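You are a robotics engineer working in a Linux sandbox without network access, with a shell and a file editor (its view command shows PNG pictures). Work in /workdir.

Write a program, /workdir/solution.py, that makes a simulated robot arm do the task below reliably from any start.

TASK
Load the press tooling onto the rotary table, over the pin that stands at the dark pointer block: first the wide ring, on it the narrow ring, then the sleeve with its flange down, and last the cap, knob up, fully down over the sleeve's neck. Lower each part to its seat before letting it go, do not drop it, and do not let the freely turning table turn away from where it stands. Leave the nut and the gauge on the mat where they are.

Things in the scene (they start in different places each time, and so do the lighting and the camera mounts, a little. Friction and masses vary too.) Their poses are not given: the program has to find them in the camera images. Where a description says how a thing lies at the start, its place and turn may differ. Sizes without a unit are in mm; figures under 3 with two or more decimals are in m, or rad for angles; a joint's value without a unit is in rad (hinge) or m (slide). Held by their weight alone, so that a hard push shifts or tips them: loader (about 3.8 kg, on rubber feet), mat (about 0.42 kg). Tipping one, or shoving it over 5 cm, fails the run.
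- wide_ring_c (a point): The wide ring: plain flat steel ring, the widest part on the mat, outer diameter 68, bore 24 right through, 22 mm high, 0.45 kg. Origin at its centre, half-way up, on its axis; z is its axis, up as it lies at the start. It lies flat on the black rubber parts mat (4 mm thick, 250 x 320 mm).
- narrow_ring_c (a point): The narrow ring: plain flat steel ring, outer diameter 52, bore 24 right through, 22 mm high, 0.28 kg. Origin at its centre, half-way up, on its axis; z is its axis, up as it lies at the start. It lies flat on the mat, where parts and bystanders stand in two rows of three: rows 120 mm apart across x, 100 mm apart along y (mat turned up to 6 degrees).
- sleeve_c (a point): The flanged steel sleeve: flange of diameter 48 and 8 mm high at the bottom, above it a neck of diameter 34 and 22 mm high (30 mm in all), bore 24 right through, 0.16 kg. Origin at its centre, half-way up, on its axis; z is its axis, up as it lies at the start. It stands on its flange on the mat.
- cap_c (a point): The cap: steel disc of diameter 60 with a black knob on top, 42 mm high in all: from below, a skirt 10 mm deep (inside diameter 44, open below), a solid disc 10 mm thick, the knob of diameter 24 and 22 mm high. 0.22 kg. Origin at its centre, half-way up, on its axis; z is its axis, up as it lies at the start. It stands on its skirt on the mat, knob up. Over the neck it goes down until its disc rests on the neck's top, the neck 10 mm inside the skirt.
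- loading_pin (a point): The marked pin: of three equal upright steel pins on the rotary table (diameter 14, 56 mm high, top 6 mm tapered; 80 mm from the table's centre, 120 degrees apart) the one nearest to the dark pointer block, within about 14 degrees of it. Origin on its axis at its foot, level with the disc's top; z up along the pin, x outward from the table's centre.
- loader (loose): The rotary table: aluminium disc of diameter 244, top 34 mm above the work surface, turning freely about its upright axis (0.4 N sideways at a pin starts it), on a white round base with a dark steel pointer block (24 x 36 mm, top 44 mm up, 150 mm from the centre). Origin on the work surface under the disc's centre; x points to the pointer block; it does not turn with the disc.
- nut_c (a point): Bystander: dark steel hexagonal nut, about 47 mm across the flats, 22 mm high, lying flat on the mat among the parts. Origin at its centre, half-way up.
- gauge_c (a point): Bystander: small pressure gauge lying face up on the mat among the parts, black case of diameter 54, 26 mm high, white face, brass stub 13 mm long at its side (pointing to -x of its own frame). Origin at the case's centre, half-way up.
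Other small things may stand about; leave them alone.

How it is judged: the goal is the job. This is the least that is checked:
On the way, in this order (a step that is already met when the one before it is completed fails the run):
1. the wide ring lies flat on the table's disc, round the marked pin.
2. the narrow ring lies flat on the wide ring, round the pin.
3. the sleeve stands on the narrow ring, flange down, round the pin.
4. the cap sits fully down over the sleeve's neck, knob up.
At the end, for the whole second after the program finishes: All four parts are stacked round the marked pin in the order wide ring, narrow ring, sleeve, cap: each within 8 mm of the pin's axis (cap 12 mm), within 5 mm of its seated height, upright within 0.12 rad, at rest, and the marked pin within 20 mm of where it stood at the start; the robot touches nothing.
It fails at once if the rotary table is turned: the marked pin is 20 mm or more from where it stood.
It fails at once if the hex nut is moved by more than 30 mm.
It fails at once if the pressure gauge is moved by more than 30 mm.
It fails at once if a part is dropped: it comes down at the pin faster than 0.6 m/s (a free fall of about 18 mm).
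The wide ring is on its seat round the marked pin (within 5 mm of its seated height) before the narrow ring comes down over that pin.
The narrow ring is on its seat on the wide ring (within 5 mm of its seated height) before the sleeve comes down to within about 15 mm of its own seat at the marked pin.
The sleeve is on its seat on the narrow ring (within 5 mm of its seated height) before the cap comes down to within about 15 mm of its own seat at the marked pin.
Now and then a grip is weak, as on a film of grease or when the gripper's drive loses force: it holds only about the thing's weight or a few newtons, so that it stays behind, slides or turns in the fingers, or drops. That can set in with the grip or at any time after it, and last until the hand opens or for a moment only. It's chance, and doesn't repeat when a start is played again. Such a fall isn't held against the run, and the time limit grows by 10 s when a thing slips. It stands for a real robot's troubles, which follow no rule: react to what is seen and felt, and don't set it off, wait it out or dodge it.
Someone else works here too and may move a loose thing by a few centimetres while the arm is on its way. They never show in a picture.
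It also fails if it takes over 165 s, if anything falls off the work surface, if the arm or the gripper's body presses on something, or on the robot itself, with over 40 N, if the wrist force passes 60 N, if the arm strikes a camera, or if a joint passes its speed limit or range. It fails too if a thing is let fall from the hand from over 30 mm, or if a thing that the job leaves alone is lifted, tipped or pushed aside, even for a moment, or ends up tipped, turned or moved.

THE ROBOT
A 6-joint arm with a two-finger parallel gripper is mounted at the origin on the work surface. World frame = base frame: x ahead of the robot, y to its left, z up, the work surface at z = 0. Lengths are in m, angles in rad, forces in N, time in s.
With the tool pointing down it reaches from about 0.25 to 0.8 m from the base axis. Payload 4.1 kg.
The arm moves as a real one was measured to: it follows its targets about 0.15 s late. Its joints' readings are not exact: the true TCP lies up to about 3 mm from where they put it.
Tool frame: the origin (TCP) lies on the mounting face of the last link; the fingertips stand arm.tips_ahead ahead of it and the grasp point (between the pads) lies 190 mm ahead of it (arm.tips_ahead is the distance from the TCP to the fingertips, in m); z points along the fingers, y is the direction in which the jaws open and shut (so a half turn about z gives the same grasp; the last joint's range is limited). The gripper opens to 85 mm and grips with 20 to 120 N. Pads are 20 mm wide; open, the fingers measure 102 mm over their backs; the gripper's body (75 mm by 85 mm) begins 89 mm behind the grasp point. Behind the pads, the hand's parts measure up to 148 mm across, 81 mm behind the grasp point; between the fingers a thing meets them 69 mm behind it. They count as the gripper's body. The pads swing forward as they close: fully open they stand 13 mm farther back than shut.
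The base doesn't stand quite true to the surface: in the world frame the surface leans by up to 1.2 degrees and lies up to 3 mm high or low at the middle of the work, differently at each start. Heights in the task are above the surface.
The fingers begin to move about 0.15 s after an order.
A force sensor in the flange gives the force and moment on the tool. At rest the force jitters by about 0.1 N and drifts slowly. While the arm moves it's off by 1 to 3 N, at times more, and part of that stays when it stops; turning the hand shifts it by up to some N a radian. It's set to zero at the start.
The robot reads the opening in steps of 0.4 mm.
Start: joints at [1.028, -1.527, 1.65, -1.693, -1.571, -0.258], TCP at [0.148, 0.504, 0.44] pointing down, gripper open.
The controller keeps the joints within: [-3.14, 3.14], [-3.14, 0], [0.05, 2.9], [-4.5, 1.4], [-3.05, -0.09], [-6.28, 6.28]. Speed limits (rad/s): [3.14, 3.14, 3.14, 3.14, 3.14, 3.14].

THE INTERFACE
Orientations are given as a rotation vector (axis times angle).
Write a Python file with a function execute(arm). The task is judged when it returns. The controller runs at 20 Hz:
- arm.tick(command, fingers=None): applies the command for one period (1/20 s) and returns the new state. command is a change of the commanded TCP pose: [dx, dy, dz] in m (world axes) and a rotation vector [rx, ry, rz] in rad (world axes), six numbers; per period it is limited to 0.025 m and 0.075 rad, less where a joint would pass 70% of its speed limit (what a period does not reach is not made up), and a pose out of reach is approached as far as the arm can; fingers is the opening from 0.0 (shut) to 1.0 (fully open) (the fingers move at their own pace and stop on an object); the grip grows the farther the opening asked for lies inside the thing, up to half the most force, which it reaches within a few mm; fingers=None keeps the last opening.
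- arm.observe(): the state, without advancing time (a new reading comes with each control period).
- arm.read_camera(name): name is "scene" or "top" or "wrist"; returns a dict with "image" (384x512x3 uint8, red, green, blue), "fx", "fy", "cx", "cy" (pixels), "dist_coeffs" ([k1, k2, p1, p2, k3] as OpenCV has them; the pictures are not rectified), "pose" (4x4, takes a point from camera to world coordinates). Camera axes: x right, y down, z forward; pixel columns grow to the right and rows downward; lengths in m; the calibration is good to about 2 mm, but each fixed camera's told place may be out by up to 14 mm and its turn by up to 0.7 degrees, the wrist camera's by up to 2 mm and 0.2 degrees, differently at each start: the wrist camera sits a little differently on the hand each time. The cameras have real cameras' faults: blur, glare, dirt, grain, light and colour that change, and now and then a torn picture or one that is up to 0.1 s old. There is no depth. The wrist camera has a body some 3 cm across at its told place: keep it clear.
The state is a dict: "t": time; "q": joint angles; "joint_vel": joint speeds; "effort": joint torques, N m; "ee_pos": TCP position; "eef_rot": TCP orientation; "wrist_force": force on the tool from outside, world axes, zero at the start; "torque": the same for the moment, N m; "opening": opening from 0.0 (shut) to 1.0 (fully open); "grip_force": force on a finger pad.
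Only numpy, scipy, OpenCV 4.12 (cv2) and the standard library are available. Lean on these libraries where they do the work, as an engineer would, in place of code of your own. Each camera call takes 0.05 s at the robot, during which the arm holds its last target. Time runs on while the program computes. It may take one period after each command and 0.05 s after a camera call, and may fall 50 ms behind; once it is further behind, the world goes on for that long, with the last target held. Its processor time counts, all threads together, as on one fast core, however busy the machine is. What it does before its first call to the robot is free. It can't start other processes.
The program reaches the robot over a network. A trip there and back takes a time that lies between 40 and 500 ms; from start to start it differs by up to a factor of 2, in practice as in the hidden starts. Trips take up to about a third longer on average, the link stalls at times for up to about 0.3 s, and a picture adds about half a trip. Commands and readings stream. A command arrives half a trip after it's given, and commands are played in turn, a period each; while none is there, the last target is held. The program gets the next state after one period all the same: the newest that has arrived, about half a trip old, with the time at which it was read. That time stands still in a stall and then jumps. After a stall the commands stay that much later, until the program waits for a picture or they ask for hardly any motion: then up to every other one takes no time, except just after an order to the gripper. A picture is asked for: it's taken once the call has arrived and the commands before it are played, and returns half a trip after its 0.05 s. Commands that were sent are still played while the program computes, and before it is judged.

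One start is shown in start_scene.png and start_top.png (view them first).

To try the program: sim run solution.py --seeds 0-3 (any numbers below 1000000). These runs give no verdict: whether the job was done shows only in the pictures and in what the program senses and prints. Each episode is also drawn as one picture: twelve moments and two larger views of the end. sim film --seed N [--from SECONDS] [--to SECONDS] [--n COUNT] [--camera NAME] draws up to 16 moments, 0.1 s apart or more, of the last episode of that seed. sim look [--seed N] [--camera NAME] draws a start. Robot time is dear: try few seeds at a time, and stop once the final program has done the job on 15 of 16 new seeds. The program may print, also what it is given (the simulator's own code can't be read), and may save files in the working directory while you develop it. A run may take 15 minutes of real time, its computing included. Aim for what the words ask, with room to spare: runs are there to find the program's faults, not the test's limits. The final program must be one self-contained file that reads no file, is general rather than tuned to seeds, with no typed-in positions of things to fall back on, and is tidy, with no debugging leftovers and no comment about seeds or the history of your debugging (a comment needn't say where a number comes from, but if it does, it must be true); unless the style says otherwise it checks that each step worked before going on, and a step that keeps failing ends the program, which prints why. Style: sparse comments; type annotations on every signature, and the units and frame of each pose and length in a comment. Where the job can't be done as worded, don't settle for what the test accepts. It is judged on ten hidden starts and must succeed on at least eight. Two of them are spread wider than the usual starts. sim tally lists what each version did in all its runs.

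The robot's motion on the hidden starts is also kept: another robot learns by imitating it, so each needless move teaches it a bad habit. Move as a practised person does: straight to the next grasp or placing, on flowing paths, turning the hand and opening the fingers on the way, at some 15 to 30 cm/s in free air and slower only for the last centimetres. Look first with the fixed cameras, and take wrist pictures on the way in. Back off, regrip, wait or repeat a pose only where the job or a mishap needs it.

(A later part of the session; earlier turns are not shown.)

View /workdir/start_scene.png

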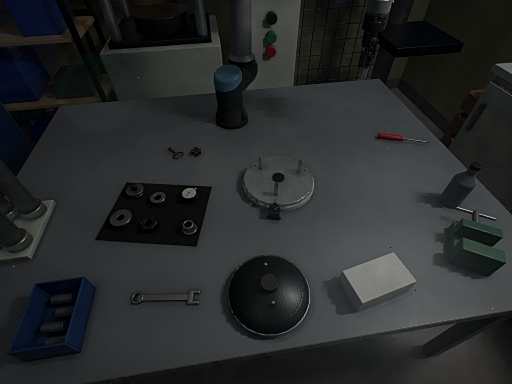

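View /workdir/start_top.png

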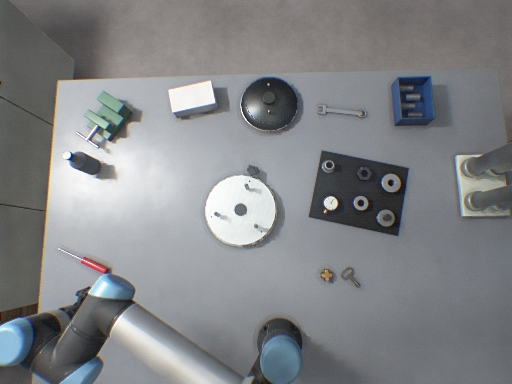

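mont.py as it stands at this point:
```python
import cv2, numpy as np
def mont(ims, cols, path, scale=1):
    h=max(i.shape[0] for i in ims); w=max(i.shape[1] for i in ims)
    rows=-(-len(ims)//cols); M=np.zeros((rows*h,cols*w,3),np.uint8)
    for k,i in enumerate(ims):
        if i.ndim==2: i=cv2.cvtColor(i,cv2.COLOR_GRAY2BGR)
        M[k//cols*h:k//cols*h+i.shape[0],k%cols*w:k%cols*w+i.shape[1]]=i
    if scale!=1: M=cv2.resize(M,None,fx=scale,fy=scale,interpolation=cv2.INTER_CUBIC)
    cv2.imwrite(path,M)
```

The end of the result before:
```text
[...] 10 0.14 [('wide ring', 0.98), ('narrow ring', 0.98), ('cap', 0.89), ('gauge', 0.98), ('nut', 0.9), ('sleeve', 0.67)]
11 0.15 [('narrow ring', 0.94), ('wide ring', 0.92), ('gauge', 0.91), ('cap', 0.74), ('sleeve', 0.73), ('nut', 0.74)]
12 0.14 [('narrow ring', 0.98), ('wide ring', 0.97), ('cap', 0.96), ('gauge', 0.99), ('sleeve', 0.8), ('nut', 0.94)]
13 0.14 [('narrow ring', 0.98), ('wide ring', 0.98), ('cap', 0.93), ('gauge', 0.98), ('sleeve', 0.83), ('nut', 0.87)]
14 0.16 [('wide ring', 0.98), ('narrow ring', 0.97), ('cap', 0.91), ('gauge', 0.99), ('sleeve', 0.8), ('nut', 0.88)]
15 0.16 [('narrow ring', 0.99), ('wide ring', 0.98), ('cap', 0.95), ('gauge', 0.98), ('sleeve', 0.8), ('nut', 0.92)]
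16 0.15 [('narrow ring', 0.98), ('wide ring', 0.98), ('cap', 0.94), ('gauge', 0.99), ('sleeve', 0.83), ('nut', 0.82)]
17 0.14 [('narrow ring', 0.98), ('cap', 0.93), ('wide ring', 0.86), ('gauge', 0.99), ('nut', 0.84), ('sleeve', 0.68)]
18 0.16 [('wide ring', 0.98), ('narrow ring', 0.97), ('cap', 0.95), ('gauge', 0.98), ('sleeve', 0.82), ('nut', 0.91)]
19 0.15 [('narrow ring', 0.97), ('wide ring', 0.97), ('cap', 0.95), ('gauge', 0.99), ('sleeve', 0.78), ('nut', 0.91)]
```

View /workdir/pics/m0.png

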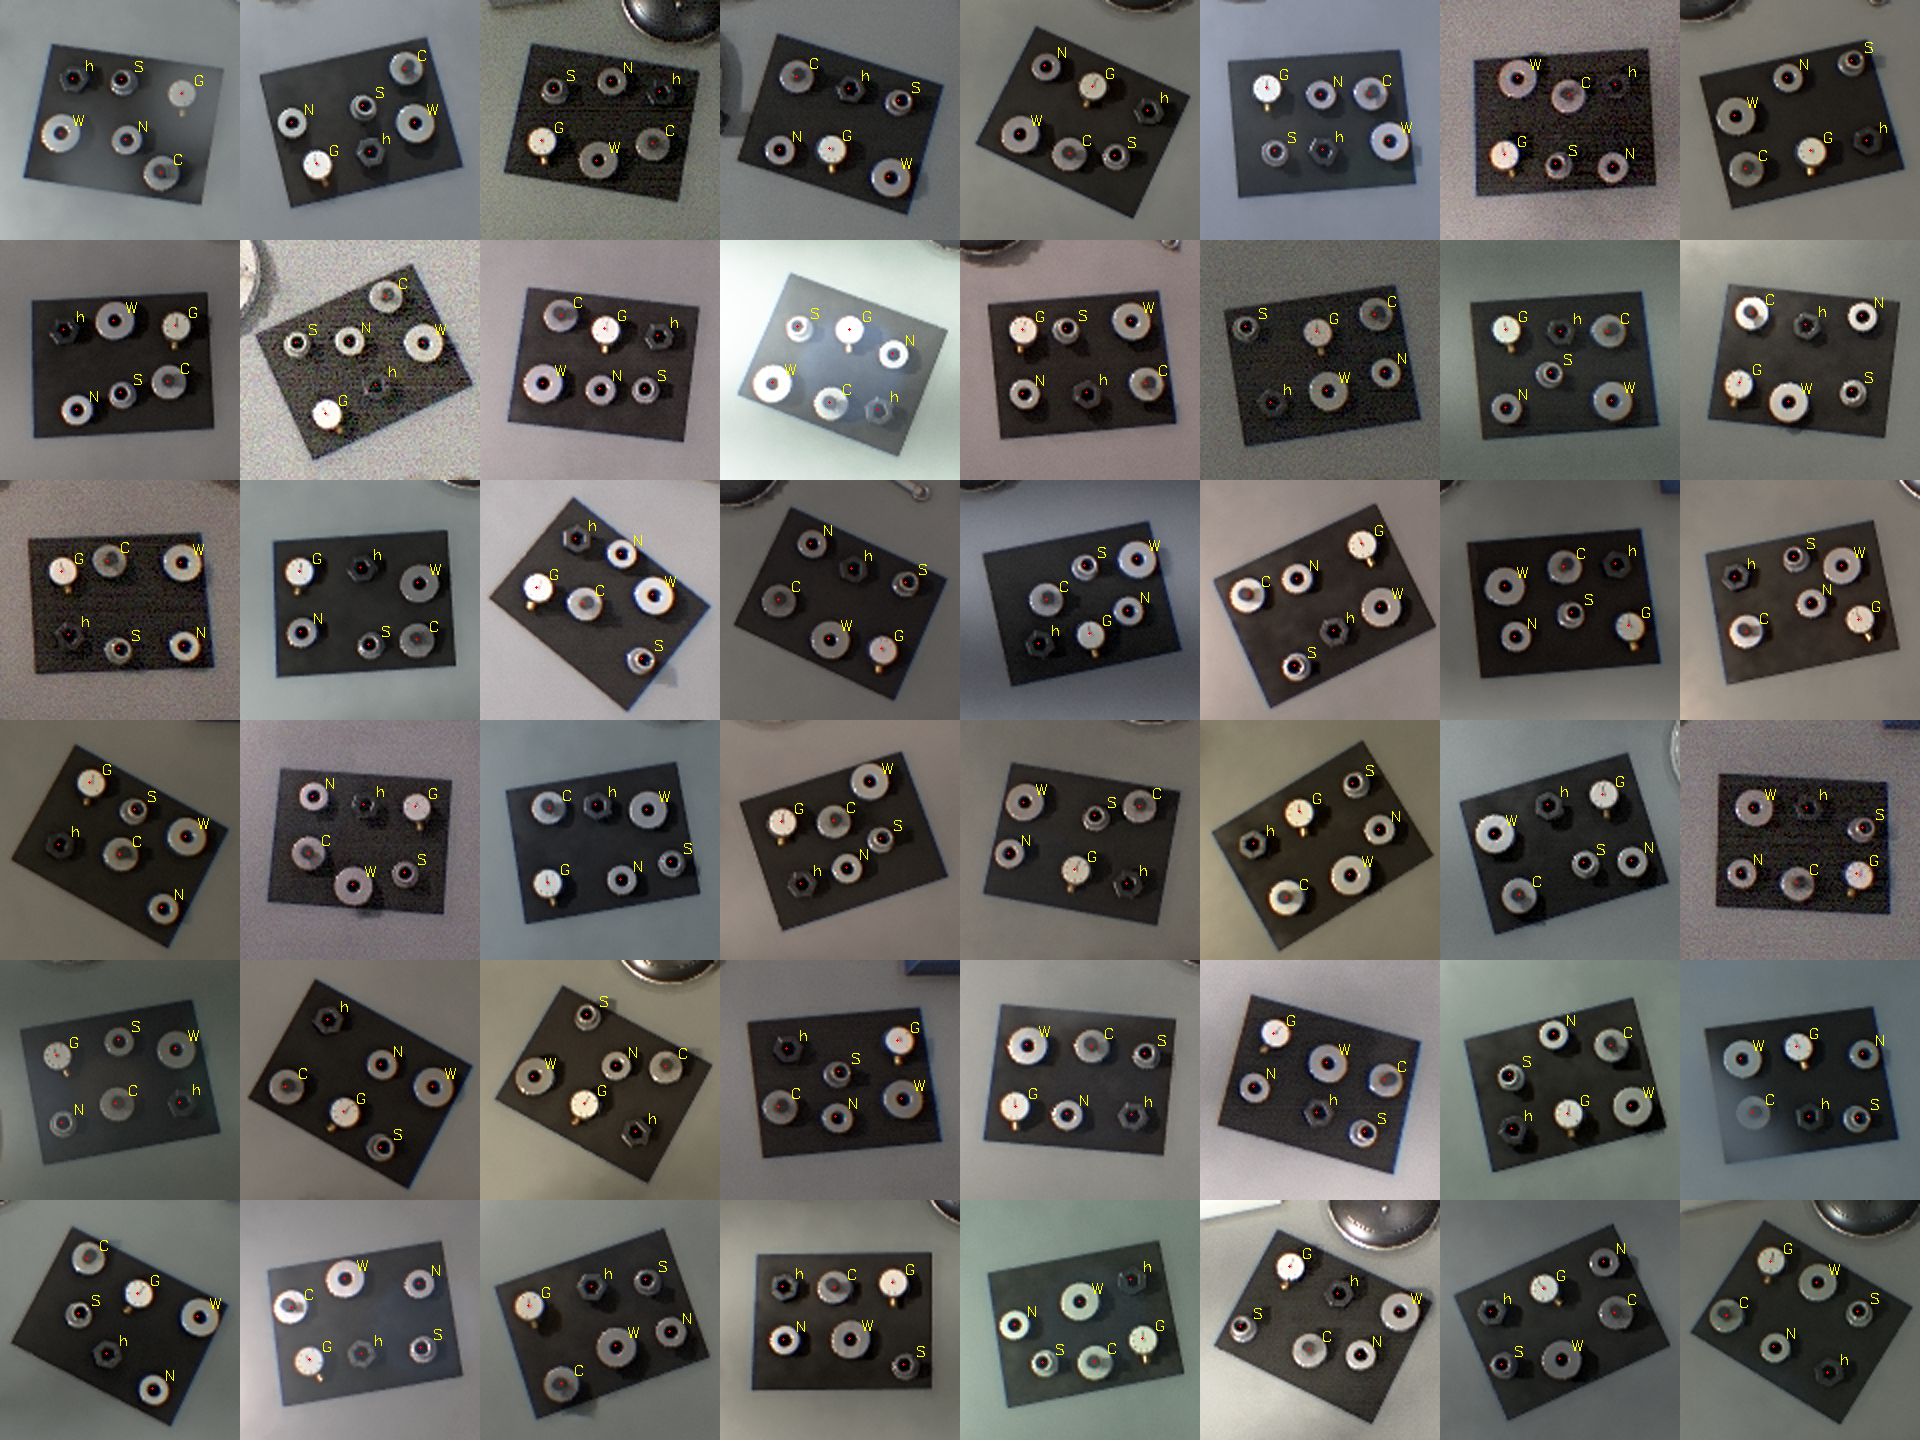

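```bash
cd /workdir; cat solution.py wrap.txt > dev.py; sim run dev.py --seeds 0-1
```

```text
seed 0: ran (47.13 s, 0.24 s of it while the program computed)
  peaks (forces smoothed over 0.04 s; joint_speed as a share of its limit): {'wrist_N': 31.08, 'joint_speed': 0.29}
  printed:
    top [ 0.594 -0.284  0.034] 0.9870239496231079 1.5009831567151235 0.7439932823181152 0.533633291721344 {'wide ring': (array([0.518, 0.396, 0.004]), 0.97), 'narrow ring': (array([0.504, 0.278, 0.004]), 0.85), 'gauge': (array([0.586, 0.18 , 0.004]), 0.92), 'cap': (array([0.444, 0.216, 0.004]), 0.72), 'nut': (array([0.618, 0.376, 0.004]), 0.87), 'sleeve': (array([0.612, 0.288, 0.004]), 0.49)}
    wide ring pick [-0.014  -0.0059  0.0069] 0.9508011697512379 0.9775280898876404 [0.504  0.3901 0.0109]
    wide ring held [-0.0009 -0.0006 -0.0006] [-0.6 -0.7  0. ] 0.651685393258427 0.0646019906323185 27.734467187547125
    disc [-0.0073 -0.0013  0.0011] 0.9110398292541504 0.8301886792452831 [ 0.3 -0.2  0. ]
    dot 1.6529831567151239 0.46952247619628906
    pin [ 0.5802 -0.2055  0.0354] [-0.0194 -0.0013  0.0014]
    seat [-0.      0.     -0.0002] [ 0.      0.     -0.0023]
    narrow ring pick [ 0.0015  0.0001 -0.0019] 0.9795181365013123 0.9594594594594594 [0.4915 0.2722 0.009 ]
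    narrow ring held [ 0.0004 -0.0024  0.0029] [-3.8 -2.1  0. ] 0.6621621621621622 0.04903524590163935 48.469692886574194
    disc [-0.0001 -0.0001 -0.    ] 0.9079297184944153 0.8553459119496856 [ 0.2 -0.2  0. ]
    pin [ 0.5801 -0.2056  0.0353] [-0.0001 -0.0001 -0.0001]
    stack [-0.0016 -0.0018 -0.0063] 0.7640449438202247
    seat [-0.     0.     0.003] [ 0.     -0.      0.0009]
    sleeve pick [ 0.0007  0.0035 -0.002 ] 0.843500018933559 0.801980198019802 [0.5987 0.2857 0.0089]
    sleeve held [-0.0006 -0.0003  0.0004] [-1.1 -0.6  0. ] 0.6138613861386139 0.03074432084309134 31.876792417851902
    disc [ 0.0001 -0.0001 -0.0001] 0.9037708640098572 0.8113207547169812 [ 0.3 -0.2  0. ]
    pin [ 0.5802 -0.2057  0.0353] [ 0.0001 -0.0001 -0.    ]
    stack [-0.0019  0.0014 -0.0004] 0.5540540540540541
    seat [-0.      0.     -0.0008] [ 0.      0.     -0.0028]
    cap pick [ 0.0029  0.0022 -0.0061] 0.9062010654003864 0.9024390243902439 [0.4329 0.2124 0.0048]
    cap held [-0.0016  0.0002 -0.0002] [ 0.6 -0.1  0. ] 0.6219512195121951 0.021015105386416863 43.51349986565765
    disc [0.0001 0.0003 0.0005] 0.9054774045944214 0.8490566037735849 [ 0.3 -0.2  0. ]
    pin [ 0.5803 -0.2054  0.0358] [0.0001 0.0003 0.0005]
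    stack [-0.     -0.0007  0.0126] 0.4158415841584158
    seat [-0.      0.     -0.0035] [ 0.      0.     -0.0053]
    data/r_226114_7986.pkl
seed 1: ran (47.8 s, 0.12 s of it while the program computed)
  peaks (forces smoothed over 0.04 s; joint_speed as a share of its limit): {'wrist_N': 36.93, 'joint_speed': 0.28}
  printed:
    top [0.542 0.296 0.034] 0.9688650369644165 5.550147021341968 0.38877391815185547 0.7450762987136841 {'wide ring': (array([ 0.466, -0.196,  0.004]), 0.98), 'narrow ring': (array([0.47 , 0.022, 0.004]), 0.98), 'cap': (array([ 0.564, -0.184,  0.004]), 0.91), 'gauge': (array([ 0.396, -0.02 ,  0.004]), 0.99), 'nut': (array([ 0.416, -0.114,  0.004]), 0.94), 'sleeve': (array([ 0.498, -0.106,  0.004]), 0.73)}
    wide ring pick [ 0.0101 -0.0244  0.0009] 0.9456150875091552 0.9887640449438202 [ 0.4761 -0.2204  0.0049]
    wide ring held [-0.0007 -0.0021 -0.0035] [-3.7  0.1  0. ] 0.651685393258427 0.06499115925058549 52.062643025165016
    disc [ 0.013  -0.0197  0.001 ] 0.866386890411377 0.7735849056603774 [-0.4  0.4  0. ]
    dot 5.470147021341968 0.513124942779541
    pin [0.61   0.2182 0.0351] [ 0.0086 -0.0243  0.0011]
    seat [-0.0001 -0.     -0.0043] [ 0.      0.     -0.0062]
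    narrow ring pick [ 0.0018  0.0022 -0.0007] 0.9783494651783592 0.9864864864864865 [ 0.4819 -0.0002  0.0042]
    narrow ring held [-0.001  -0.0042 -0.004 ] [-7.3 -1.   0. ] 0.5540540540540541 0.04864607728337236 35.113725140254246
    disc [-0.0001 -0.0002 -0.    ] 0.8353561162948608 0.7547169811320755 [-0.3  0.4  0. ]
    pin [0.6099 0.2179 0.0349] [-0.0001 -0.0002 -0.0001]
    stack [ 0.0024  0.0027 -0.0094] 0.8764044943820225
    seat [-0.     -0.     -0.0056] [ 0.      0.     -0.0076]
    sleeve pick [ 0.0006 -0.0005 -0.0027] 0.9193164916038513 0.9405940594059405 [ 0.5087 -0.1309  0.0022]
    sleeve held [-0.0003 -0.0004  0.0057] [-6.7  0.3  0. ] 0.594059405940594 0.03074432084309134 33.20812220212247
    disc [ 0.0002 -0.0002  0.0006] 0.8540945649147034 0.6792452830188679 [-0.3  0.4  0. ]
    pin [0.6101 0.2177 0.0355] [ 0.0002 -0.0002  0.0006]
    stack [ 0.002   0.0051 -0.0129] 0.9459459459459459
    seat [-0.     -0.      0.0016] [ 0.      0.     -0.0006]
    cap pick [ 0.0036 -0.0028 -0.0061] 0.872798761844635 0.9390243902439024 [ 0.5777 -0.2112 -0.0011]
    cap held [-0.0012 -0.0026 -0.0026] [-0.8  1.4  0. ] 0.6463414634146342 0.021015105386416863 39.96301836617931
    disc [-0.0001  0.     -0.0001] 0.8576563596725464 0.6477987421383647 [-0.2  0.3  0. ]
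    pin [0.6101 0.2177 0.0354] [-0.0001  0.     -0.0002]
    stack [ 0.001   0.002  -0.0147] 0.7623762376237624
    seat [-0.     -0.     -0.0074] [ 0.     0.    -0.008]
    data/r_226119_7987.pkl
seed 0 drawn, picture: /workdir/pics/film_7_0.png
seed 1 drawn, picture: /workdir/pics/film_7_1.png
2 run
```

View /workdir/pics/film_7_1.png

```bash
cd /workdir; cat > show.py <<'E'
import sys,pickle; from mont import *
ims=[]
for f in sys.argv[1:]:
    sh,log=pickle.load(open(f,'rb'))
    ims+=[r['image'][70:290,170:340,::-1] for n,r,*_ in sh if n=='wrist'][1::2]
mont(ims,4,'pics/m0.png',3)
E
python show.py data/r_226114_7986.pkl data/r_226119_7987.pkl; cat > lg.py <<'E'
import sys,pickle,numpy as np
np.set_printoptions(precision=1,suppress=True,linewidth=170)
sh,log=pickle.load(open(sys.argv[1],'rb')); a,b=map(float,sys.argv[2:4]); k=int(sys.argv[4]) if len(sys.argv)>4 else 1
for p,f,s in log[::k]:
    if a<=s['t']<=b: print('%.2f'%s['t'],p*1000,s['ee_pos']*1000,s['wrist_force'],'%.1f %.1f %.1f'%(f*85,s['opening']*85,s['grip_force']))
E
python lg.py data/r_226119_7987.pkl 5 15 2
```

View /workdir/pics/m0.png

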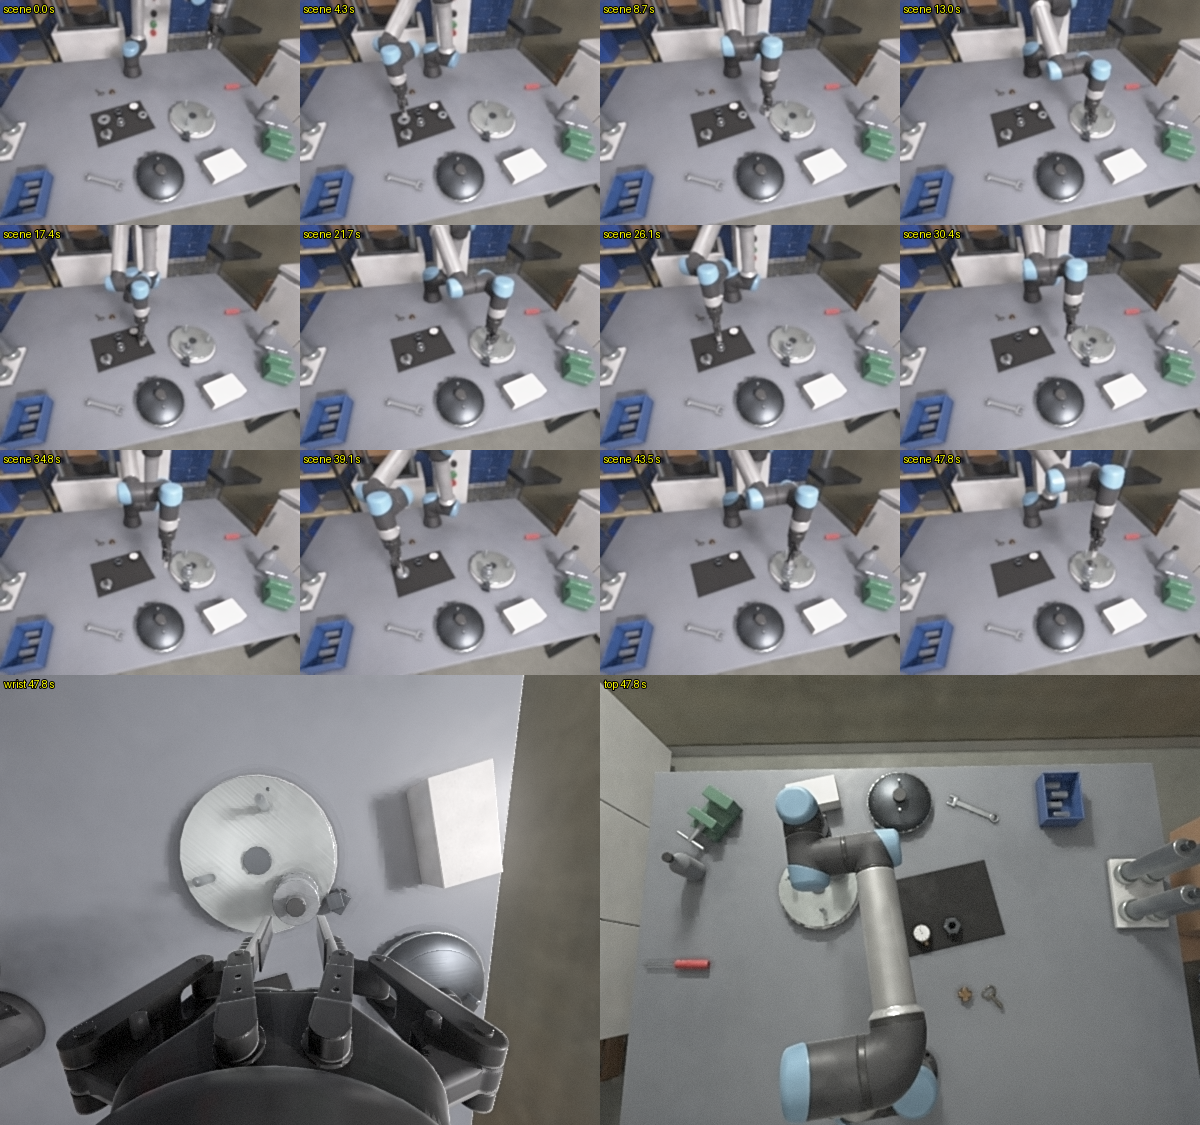

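```text
5.02 [ 473.5 -214.   248.6] [ 466.2 -196.5  266. ] [0.8 1.  0.5] 85.0 84.8 0.0
5.11 [ 475.4 -218.8  240.2] [ 467.  -198.2  264.4] [1.2 1.5 0.7] 85.0 84.8 0.0
5.22 [ 476.1 -220.3  231.4] [ 468.9 -202.8  260.1] [1.  2.2 0.4] 85.0 84.8 0.0
5.30 [ 476.1 -220.4  222.6] [ 471.1 -208.1  254.9] [0.8 0.5 0.7] 85.0 84.8 0.0
5.41 [ 476.1 -220.4  215.2] [ 473.8 -214.7  246.6] [ 0.6  0.2 -0.7] 85.0 84.8 0.0
5.51 [ 476.1 -220.4  211.3] [ 475.3 -218.4  238.1] [1.4 0.8 0.5] 85.0 84.8 0.0
5.60 [ 476.1 -220.4  210.5] [ 475.9 -219.8  230.1] [ 0.9  1.8 -0.3] 85.0 84.8 0.0
5.72 [ 476.1 -220.4  210.5] [ 476.1 -220.3  220.5] [ 0.5  1.1 -1. ] 64.0 84.8 0.0
5.81 [ 476.1 -220.4  210.5] [ 476.1 -220.3  215.1] [ 0.7  0.8 -0.4] 64.0 84.8 0.0
5.92 [ 476.1 -220.4  210.5] [ 476.1 -220.4  211.8] [ 0.7  1.1 -0.4] 64.0 84.8 0.0
6.02 [ 476.1 -220.4  210.5] [ 476.1 -220.4  210.8] [ 0.9  1.5 -0. ] 64.0 84.8 0.0
6.12 [ 476.1 -220.4  210.5] [ 476.1 -220.4  210.6] [ 1.   1.3 -0. ] 64.0 75.5 0.0
6.22 [ 476.1 -220.4  210.5] [ 476.1 -220.3  211.4] [-13.7  10.9  32.3] 64.0 65.0 51.8
6.30 [ 476.1 -220.4  211.1] [ 476.  -220.3  211.5] [-11.4   8.9  28.4] 64.0 65.0 52.9
6.41 [ 476.1 -220.4  214.6] [ 476.  -220.2  211.5] [-11.7   8.8  28.4] 64.0 65.0 52.8
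6.51 [ 476.1 -220.4  223.6] [ 476.  -220.2  211.5] [-11.1   9.   28.3] 64.0 65.0 52.8
6.62 [ 476.1 -220.4  238.1] [ 476.  -220.2  211.6] [-7.9  6.  16.7] 64.0 65.0 52.4
6.71 [ 476.1 -220.4  255.5] [ 476.  -220.3  212.5] [ 0.1  0.6 -4.7] 64.0 65.0 52.1
6.82 [ 476.1 -220.4  273.5] [ 476.  -220.3  218.1] [ 1.   1.4 -7.2] 64.0 65.0 52.1
6.92 [ 476.3 -219.6  291. ] [ 476.  -220.3  228.9] [-0.4  1.8 -6.2] 64.0 65.0 52.1
7.02 [ 477.6 -214.8  305.6] [ 476.1 -220.4  243.8] [ 0.9  0.8 -5.4] 64.0 65.0 52.1
7.12 [ 481.  -202.2  315. ] [ 476.2 -220.5  260.9] [-0.2  3.1 -4. ] 64.0 65.0 52.1
7.21 [ 486.5 -181.8  318.8] [ 476.3 -220.2  277. ] [ 0.2  0.6 -5.6] 64.0 65.0 52.1
7.32 [ 493.3 -156.8  319.6] [ 477.1 -217.4  294.6] [ 0.2 -1.1 -4. ] 64.0 65.0 52.1
7.42 [ 500.4 -130.7  319.6] [ 479.3 -209.4  307.1] [ 0.5 -0.7 -4.2] 64.0 65.0 52.1
7.52 [ 507.4 -104.6  319.6] [ 483.4 -194.1  314.6] [ 0.2 -0.4 -3.3] 64.0 65.0 52.1
7.60 [514.5 -78.6 319.6] [ 488.2 -176.7  317.5] [ 0.7  0.3 -4.7] 64.0 65.0 52.1
7.72 [521.5 -52.5 319.6] [ 496.  -148.3  318.8] [ 1.3  0.5 -3.6] 64.0 65.0 52.1
7.82 [528.6 -26.5 319.6] [ 503.  -122.6  319.1] [-0.7  1.3 -2. ] 64.0 65.0 52.1
7.92 [535.7  -0.4 319.6] [510.  -96.7 319.2] [-0.5 -0.1 -3.5] 64.0 65.0 52.1
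8.02 [542.7  25.7 319.6] [517.1 -70.7 319.2] [ 0.2  2.3 -3. ] 64.0 65.0 52.1
8.12 [549.8  51.7 319.6] [524.2 -44.7 319.2] [ 1.4  1.6 -4.2] 64.0 65.0 52.1
8.21 [556.8  77.8 319.6] [530.6 -20.8 319.2] [ 0.9  2.5 -6.4] 64.0 65.0 52.1
8.32 [563.9 103.8 319.6] [538.3   7.4 319.2] [-0.2  0.6 -4.6] 64.0 65.0 52.1
8.40 [570.8 129.4 319.6] [544.1  29.1 319.2] [ 2.1  0.6 -3.7] 64.0 65.0 52.1
8.51 [576.8 151.5 319.6] [551.8  57.3 319.2] [ 1.4  0.7 -5. ] 64.0 65.0 52.1
8.62 [580.9 166.4 319.6] [559.4  85.5 319.2] [ 1.4  2.2 -6. ] 64.0 65.0 52.1
8.72 [582.7 173.3 319.6] [566.4 111.3 319.2] [ 0.8  1.  -5.5] 64.0 65.0 52.1
8.82 [583.1 174.8 319.6] [572.8 135.2 319.2] [ 1.5  0.5 -4.6] 64.0 65.0 52.1
8.92 [583.2 174.9 319.6] [577.8 154.4 319.2] [-0.3  2.6 -5.3] 64.0 65.0 52.1
9.40 [583.2 175.  319.6] [583.1 174.8 319.1] [ 1.   1.  -4.7] 64.0 65.0 52.1
9.50 [584.5 177.1 319.4] [583.1 174.9 319.1] [ 1.   1.2 -4.6] 64.0 65.0 52.1
9.60 [588.7 183.9 318.9] [583.1 174.9 319.1] [ 1.2  1.  -4.4] 64.0 65.0 52.1
9.70 [595.7 195.4 318. ] [583.2 175.  319.1] [ 0.9  0.8 -4.3] 64.0 65.0 52.1
9.80 [603.1 207.7 316.4] [583.9 176.3 319. ] [ 0.3 -0.1 -3.6] 64.0 65.0 52.1
9.89 [608.3 216.3 313.2] [586.4 180.2 318.7] [ 0.8 -0.3 -4.5] 64.0 65.0 52.1
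9.99 [610.4 219.7 307.7] [591.5 188.5 318.1] [ 0.5  0.6 -5.3] 64.0 65.0 52.1
10.10 [610.8 220.3 300.9] [598.9 200.5 316.9] [ 2.3  1.2 -4.5] 64.0 65.0 52.1
10.20 [610.8 220.3 293.9] [604.8 210.4 314.4] [ 1.8  1.8 -3. ] 64.0 65.0 52.1
10.29 [610.8 220.3 286.9] [608.3 216.2 310.5] [ 2.8  0.8 -3.9] 64.0 65.0 52.1
10.40 [610.8 220.3 279.9] [610.  219.2 304.2] [ 1.7  1.5 -4.5] 64.0 65.0 52.1
10.50 [610.8 220.3 272.9] [610.5 220.  297.8] [ 1.7  1.1 -4.5] 64.0 65.0 52.1
10.60 [610.8 220.3 266.1] [610.7 220.2 291.1] [ 2.3  1.  -4.6] 64.0 65.0 52.1
10.69 [610.8 220.3 260.2] [610.7 220.2 284.8] [ 0.9  0.3 -4.4] 64.0 65.0 52.1
10.80 [610.8 220.3 255.8] [610.7 220.2 277.2] [ 0.4  1.9 -4.6] 64.0 65.0 52.1
10.90 [610.8 220.3 252.5] [610.7 220.3 270.3] [ 1.2  1.5 -3.7] 64.0 65.0 52.1
10.99 [610.8 220.3 249.9] [610.7 220.3 264.4] [ 1.5  0.6 -4.3] 64.0 65.0 52.1
11.10 [610.8 220.3 248.2] [610.7 220.2 258.6] [ 0.8  1.  -4.1] 64.0 65.0 52.1
11.19 [610.8 220.3 247.2] [610.7 220.2 254.8] [ 0.7  1.4 -4. ] 64.0 65.0 52.1
11.29 [610.8 220.3 246.6] [610.7 220.2 251.6] [ 1.3  1.  -4.4] 64.0 65.0 52.1
11.40 [610.8 220.3 246. ] [610.6 220.2 249. ] [ 1.5  1.  -4.7] 64.0 65.0 52.1
11.50 [610.8 220.3 245.4] [610.6 220.2 247.5] [ 1.2  1.  -4.6] 64.0 65.0 52.1
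11.60 [610.8 220.3 244.8] [610.6 220.2 246.6] [ 1.   1.3 -4.3] 64.0 65.0 52.1
11.69 [610.8 220.3 244.2] [610.6 220.2 246. ] [ 0.9  1.  -4.7] 64.0 65.0 52.1
11.80 [610.8 220.3 243.6] [610.6 220.2 245.3] [ 1.1  1.  -4.5] 64.0 65.0 52.1
11.88 [610.8 220.3 243. ] [610.6 220.2 244.8] [ 0.9  1.1 -4.4] 64.0 65.0 52.1
12.00 [610.8 220.3 242.4] [610.6 220.2 244.1] [ 1.6  0.3 -4.8] 64.0 65.0 52.1
12.10 [610.8 220.3 241.8] [610.6 220.2 243.5] [ 1.4  1.2 -4.8] 64.0 65.0 52.1
12.20 [610.8 220.3 241.2] [610.6 220.2 242.9] [ 1.2  1.3 -4.6] 64.0 65.0 52.1
12.30 [610.8 220.3 240.6] [610.6 220.2 242.3] [ 1.2  1.4 -4. ] 64.0 65.0 52.1
12.40 [610.8 220.3 240. ] [610.6 220.2 241.7] [ 1.2  0.6 -4. ] 64.0 65.0 52.1
12.49 [610.8 220.3 239.4] [610.6 220.2 241.2] [ 1.   1.1 -3.7] 64.0 65.0 52.1
12.59 [610.8 220.3 238.8] [610.6 220.2 240.6] [ 1.3  1.8 -4. ] 64.0 65.0 52.1
12.69 [610.8 220.3 238.2] [610.6 220.2 240. ] [ 0.6  1.4 -2.9] 64.0 65.0 52.1
12.80 [610.8 220.3 239.8] [610.7 220.3 239.8] [-0.1  1.6  3.9] 64.0 65.0 52.7
12.90 [610.8 220.3 239.8] [610.8 220.4 239.7] [-0.1  2.1  9. ] 84.0 65.0 53.2
13.00 [610.8 220.3 239.8] [610.9 220.4 239.6] [-0.7  1.7 14.2] 84.0 65.0 53.6
13.09 [610.8 220.3 239.8] [610.8 220.4 239.7] [1.9 2.8 5.2] 84.0 65.0 52.9
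13.20 [610.8 220.3 239.8] [610.8 220.3 239.8] [1.4 0.9 1.1] 84.0 65.0 52.5
13.30 [610.8 220.3 239.8] [610.7 220.3 239.6] [1.1 1.5 0.8] 84.0 74.3 0.0
13.40 [610.8 220.3 240.4] [610.7 220.3 239.8] [1.2 1.1 0.5] 84.0 84.1 0.0
13.50 [610.8 220.3 243.5] [610.7 220.3 239.8] [1.1 1.  0.4] 84.0 84.1 0.0
13.59 [610.8 220.3 251.5] [610.7 220.3 239.8] [1.5 0.9 0.7] 84.0 84.1 0.0
13.70 [610.8 220.3 264.4] [610.7 220.3 240.1] [ 1.1  1.1 -0.4] 84.0 84.1 0.0
13.80 [610.7 220.3 279.8] [610.7 220.3 241.8] [ 1.5  0.7 -0.7] 84.0 84.1 0.0
13.90 [610.3 219.5 295.3] [610.7 220.2 246.9] [ 1.5  1.1 -0.8] 84.0 84.1 0.0
14.00 [607.6 214.8 308.1] [610.8 220.3 256.5] [ 1.3  0.6 -0.6] 84.0 84.1 0.0
14.08 [600.7 203.1 316.1] [610.8 220.3 267.4] [ 2.2  1.  -0.3] 74.0 84.1 0.0
14.20 [589.7 184.4 319.2] [610.7 219.8 284.7] [2.  1.2 1.4] 74.0 84.1 0.0
14.30 [576.5 161.9 319.7] [609.1 217.3 298.8] [1.8 1.7 0.3] 74.0 84.1 0.0
14.38 [562.8 138.6 319.7] [605.6 211.4 308.1] [1.3 1.8 1.4] 74.0 84.1 0.0
14.50 [549.1 115.3 319.7] [596.5 195.5 316.1] [ 0.7  3.7 -1.7] 74.0 74.7 0.0
14.59 [535.5  92.  319.7] [586.2 177.8 318.7] [ 1.   1.9 -0.7] 74.0 73.9 0.0
14.69 [521.8  68.7 319.7] [573.5 155.7 319.6] [ 1.5  0.6 -0.1] 74.0 73.9 0.0
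14.79 [508.2  45.6 319.6] [560.1 132.7 319.9] [ 2.4 -0.   0.2] 74.0 73.9 0.0
14.90 [495.7  24.3 317.9] [545.3 107.6 320. ] [ 1.3 -0.4  0.3] 74.0 73.9 0.0
15.00 [486.5   8.6 311.4] [531.7  84.3 320. ] [ 1.6 -0.4  1.6] 74.0 73.9 0.0
```

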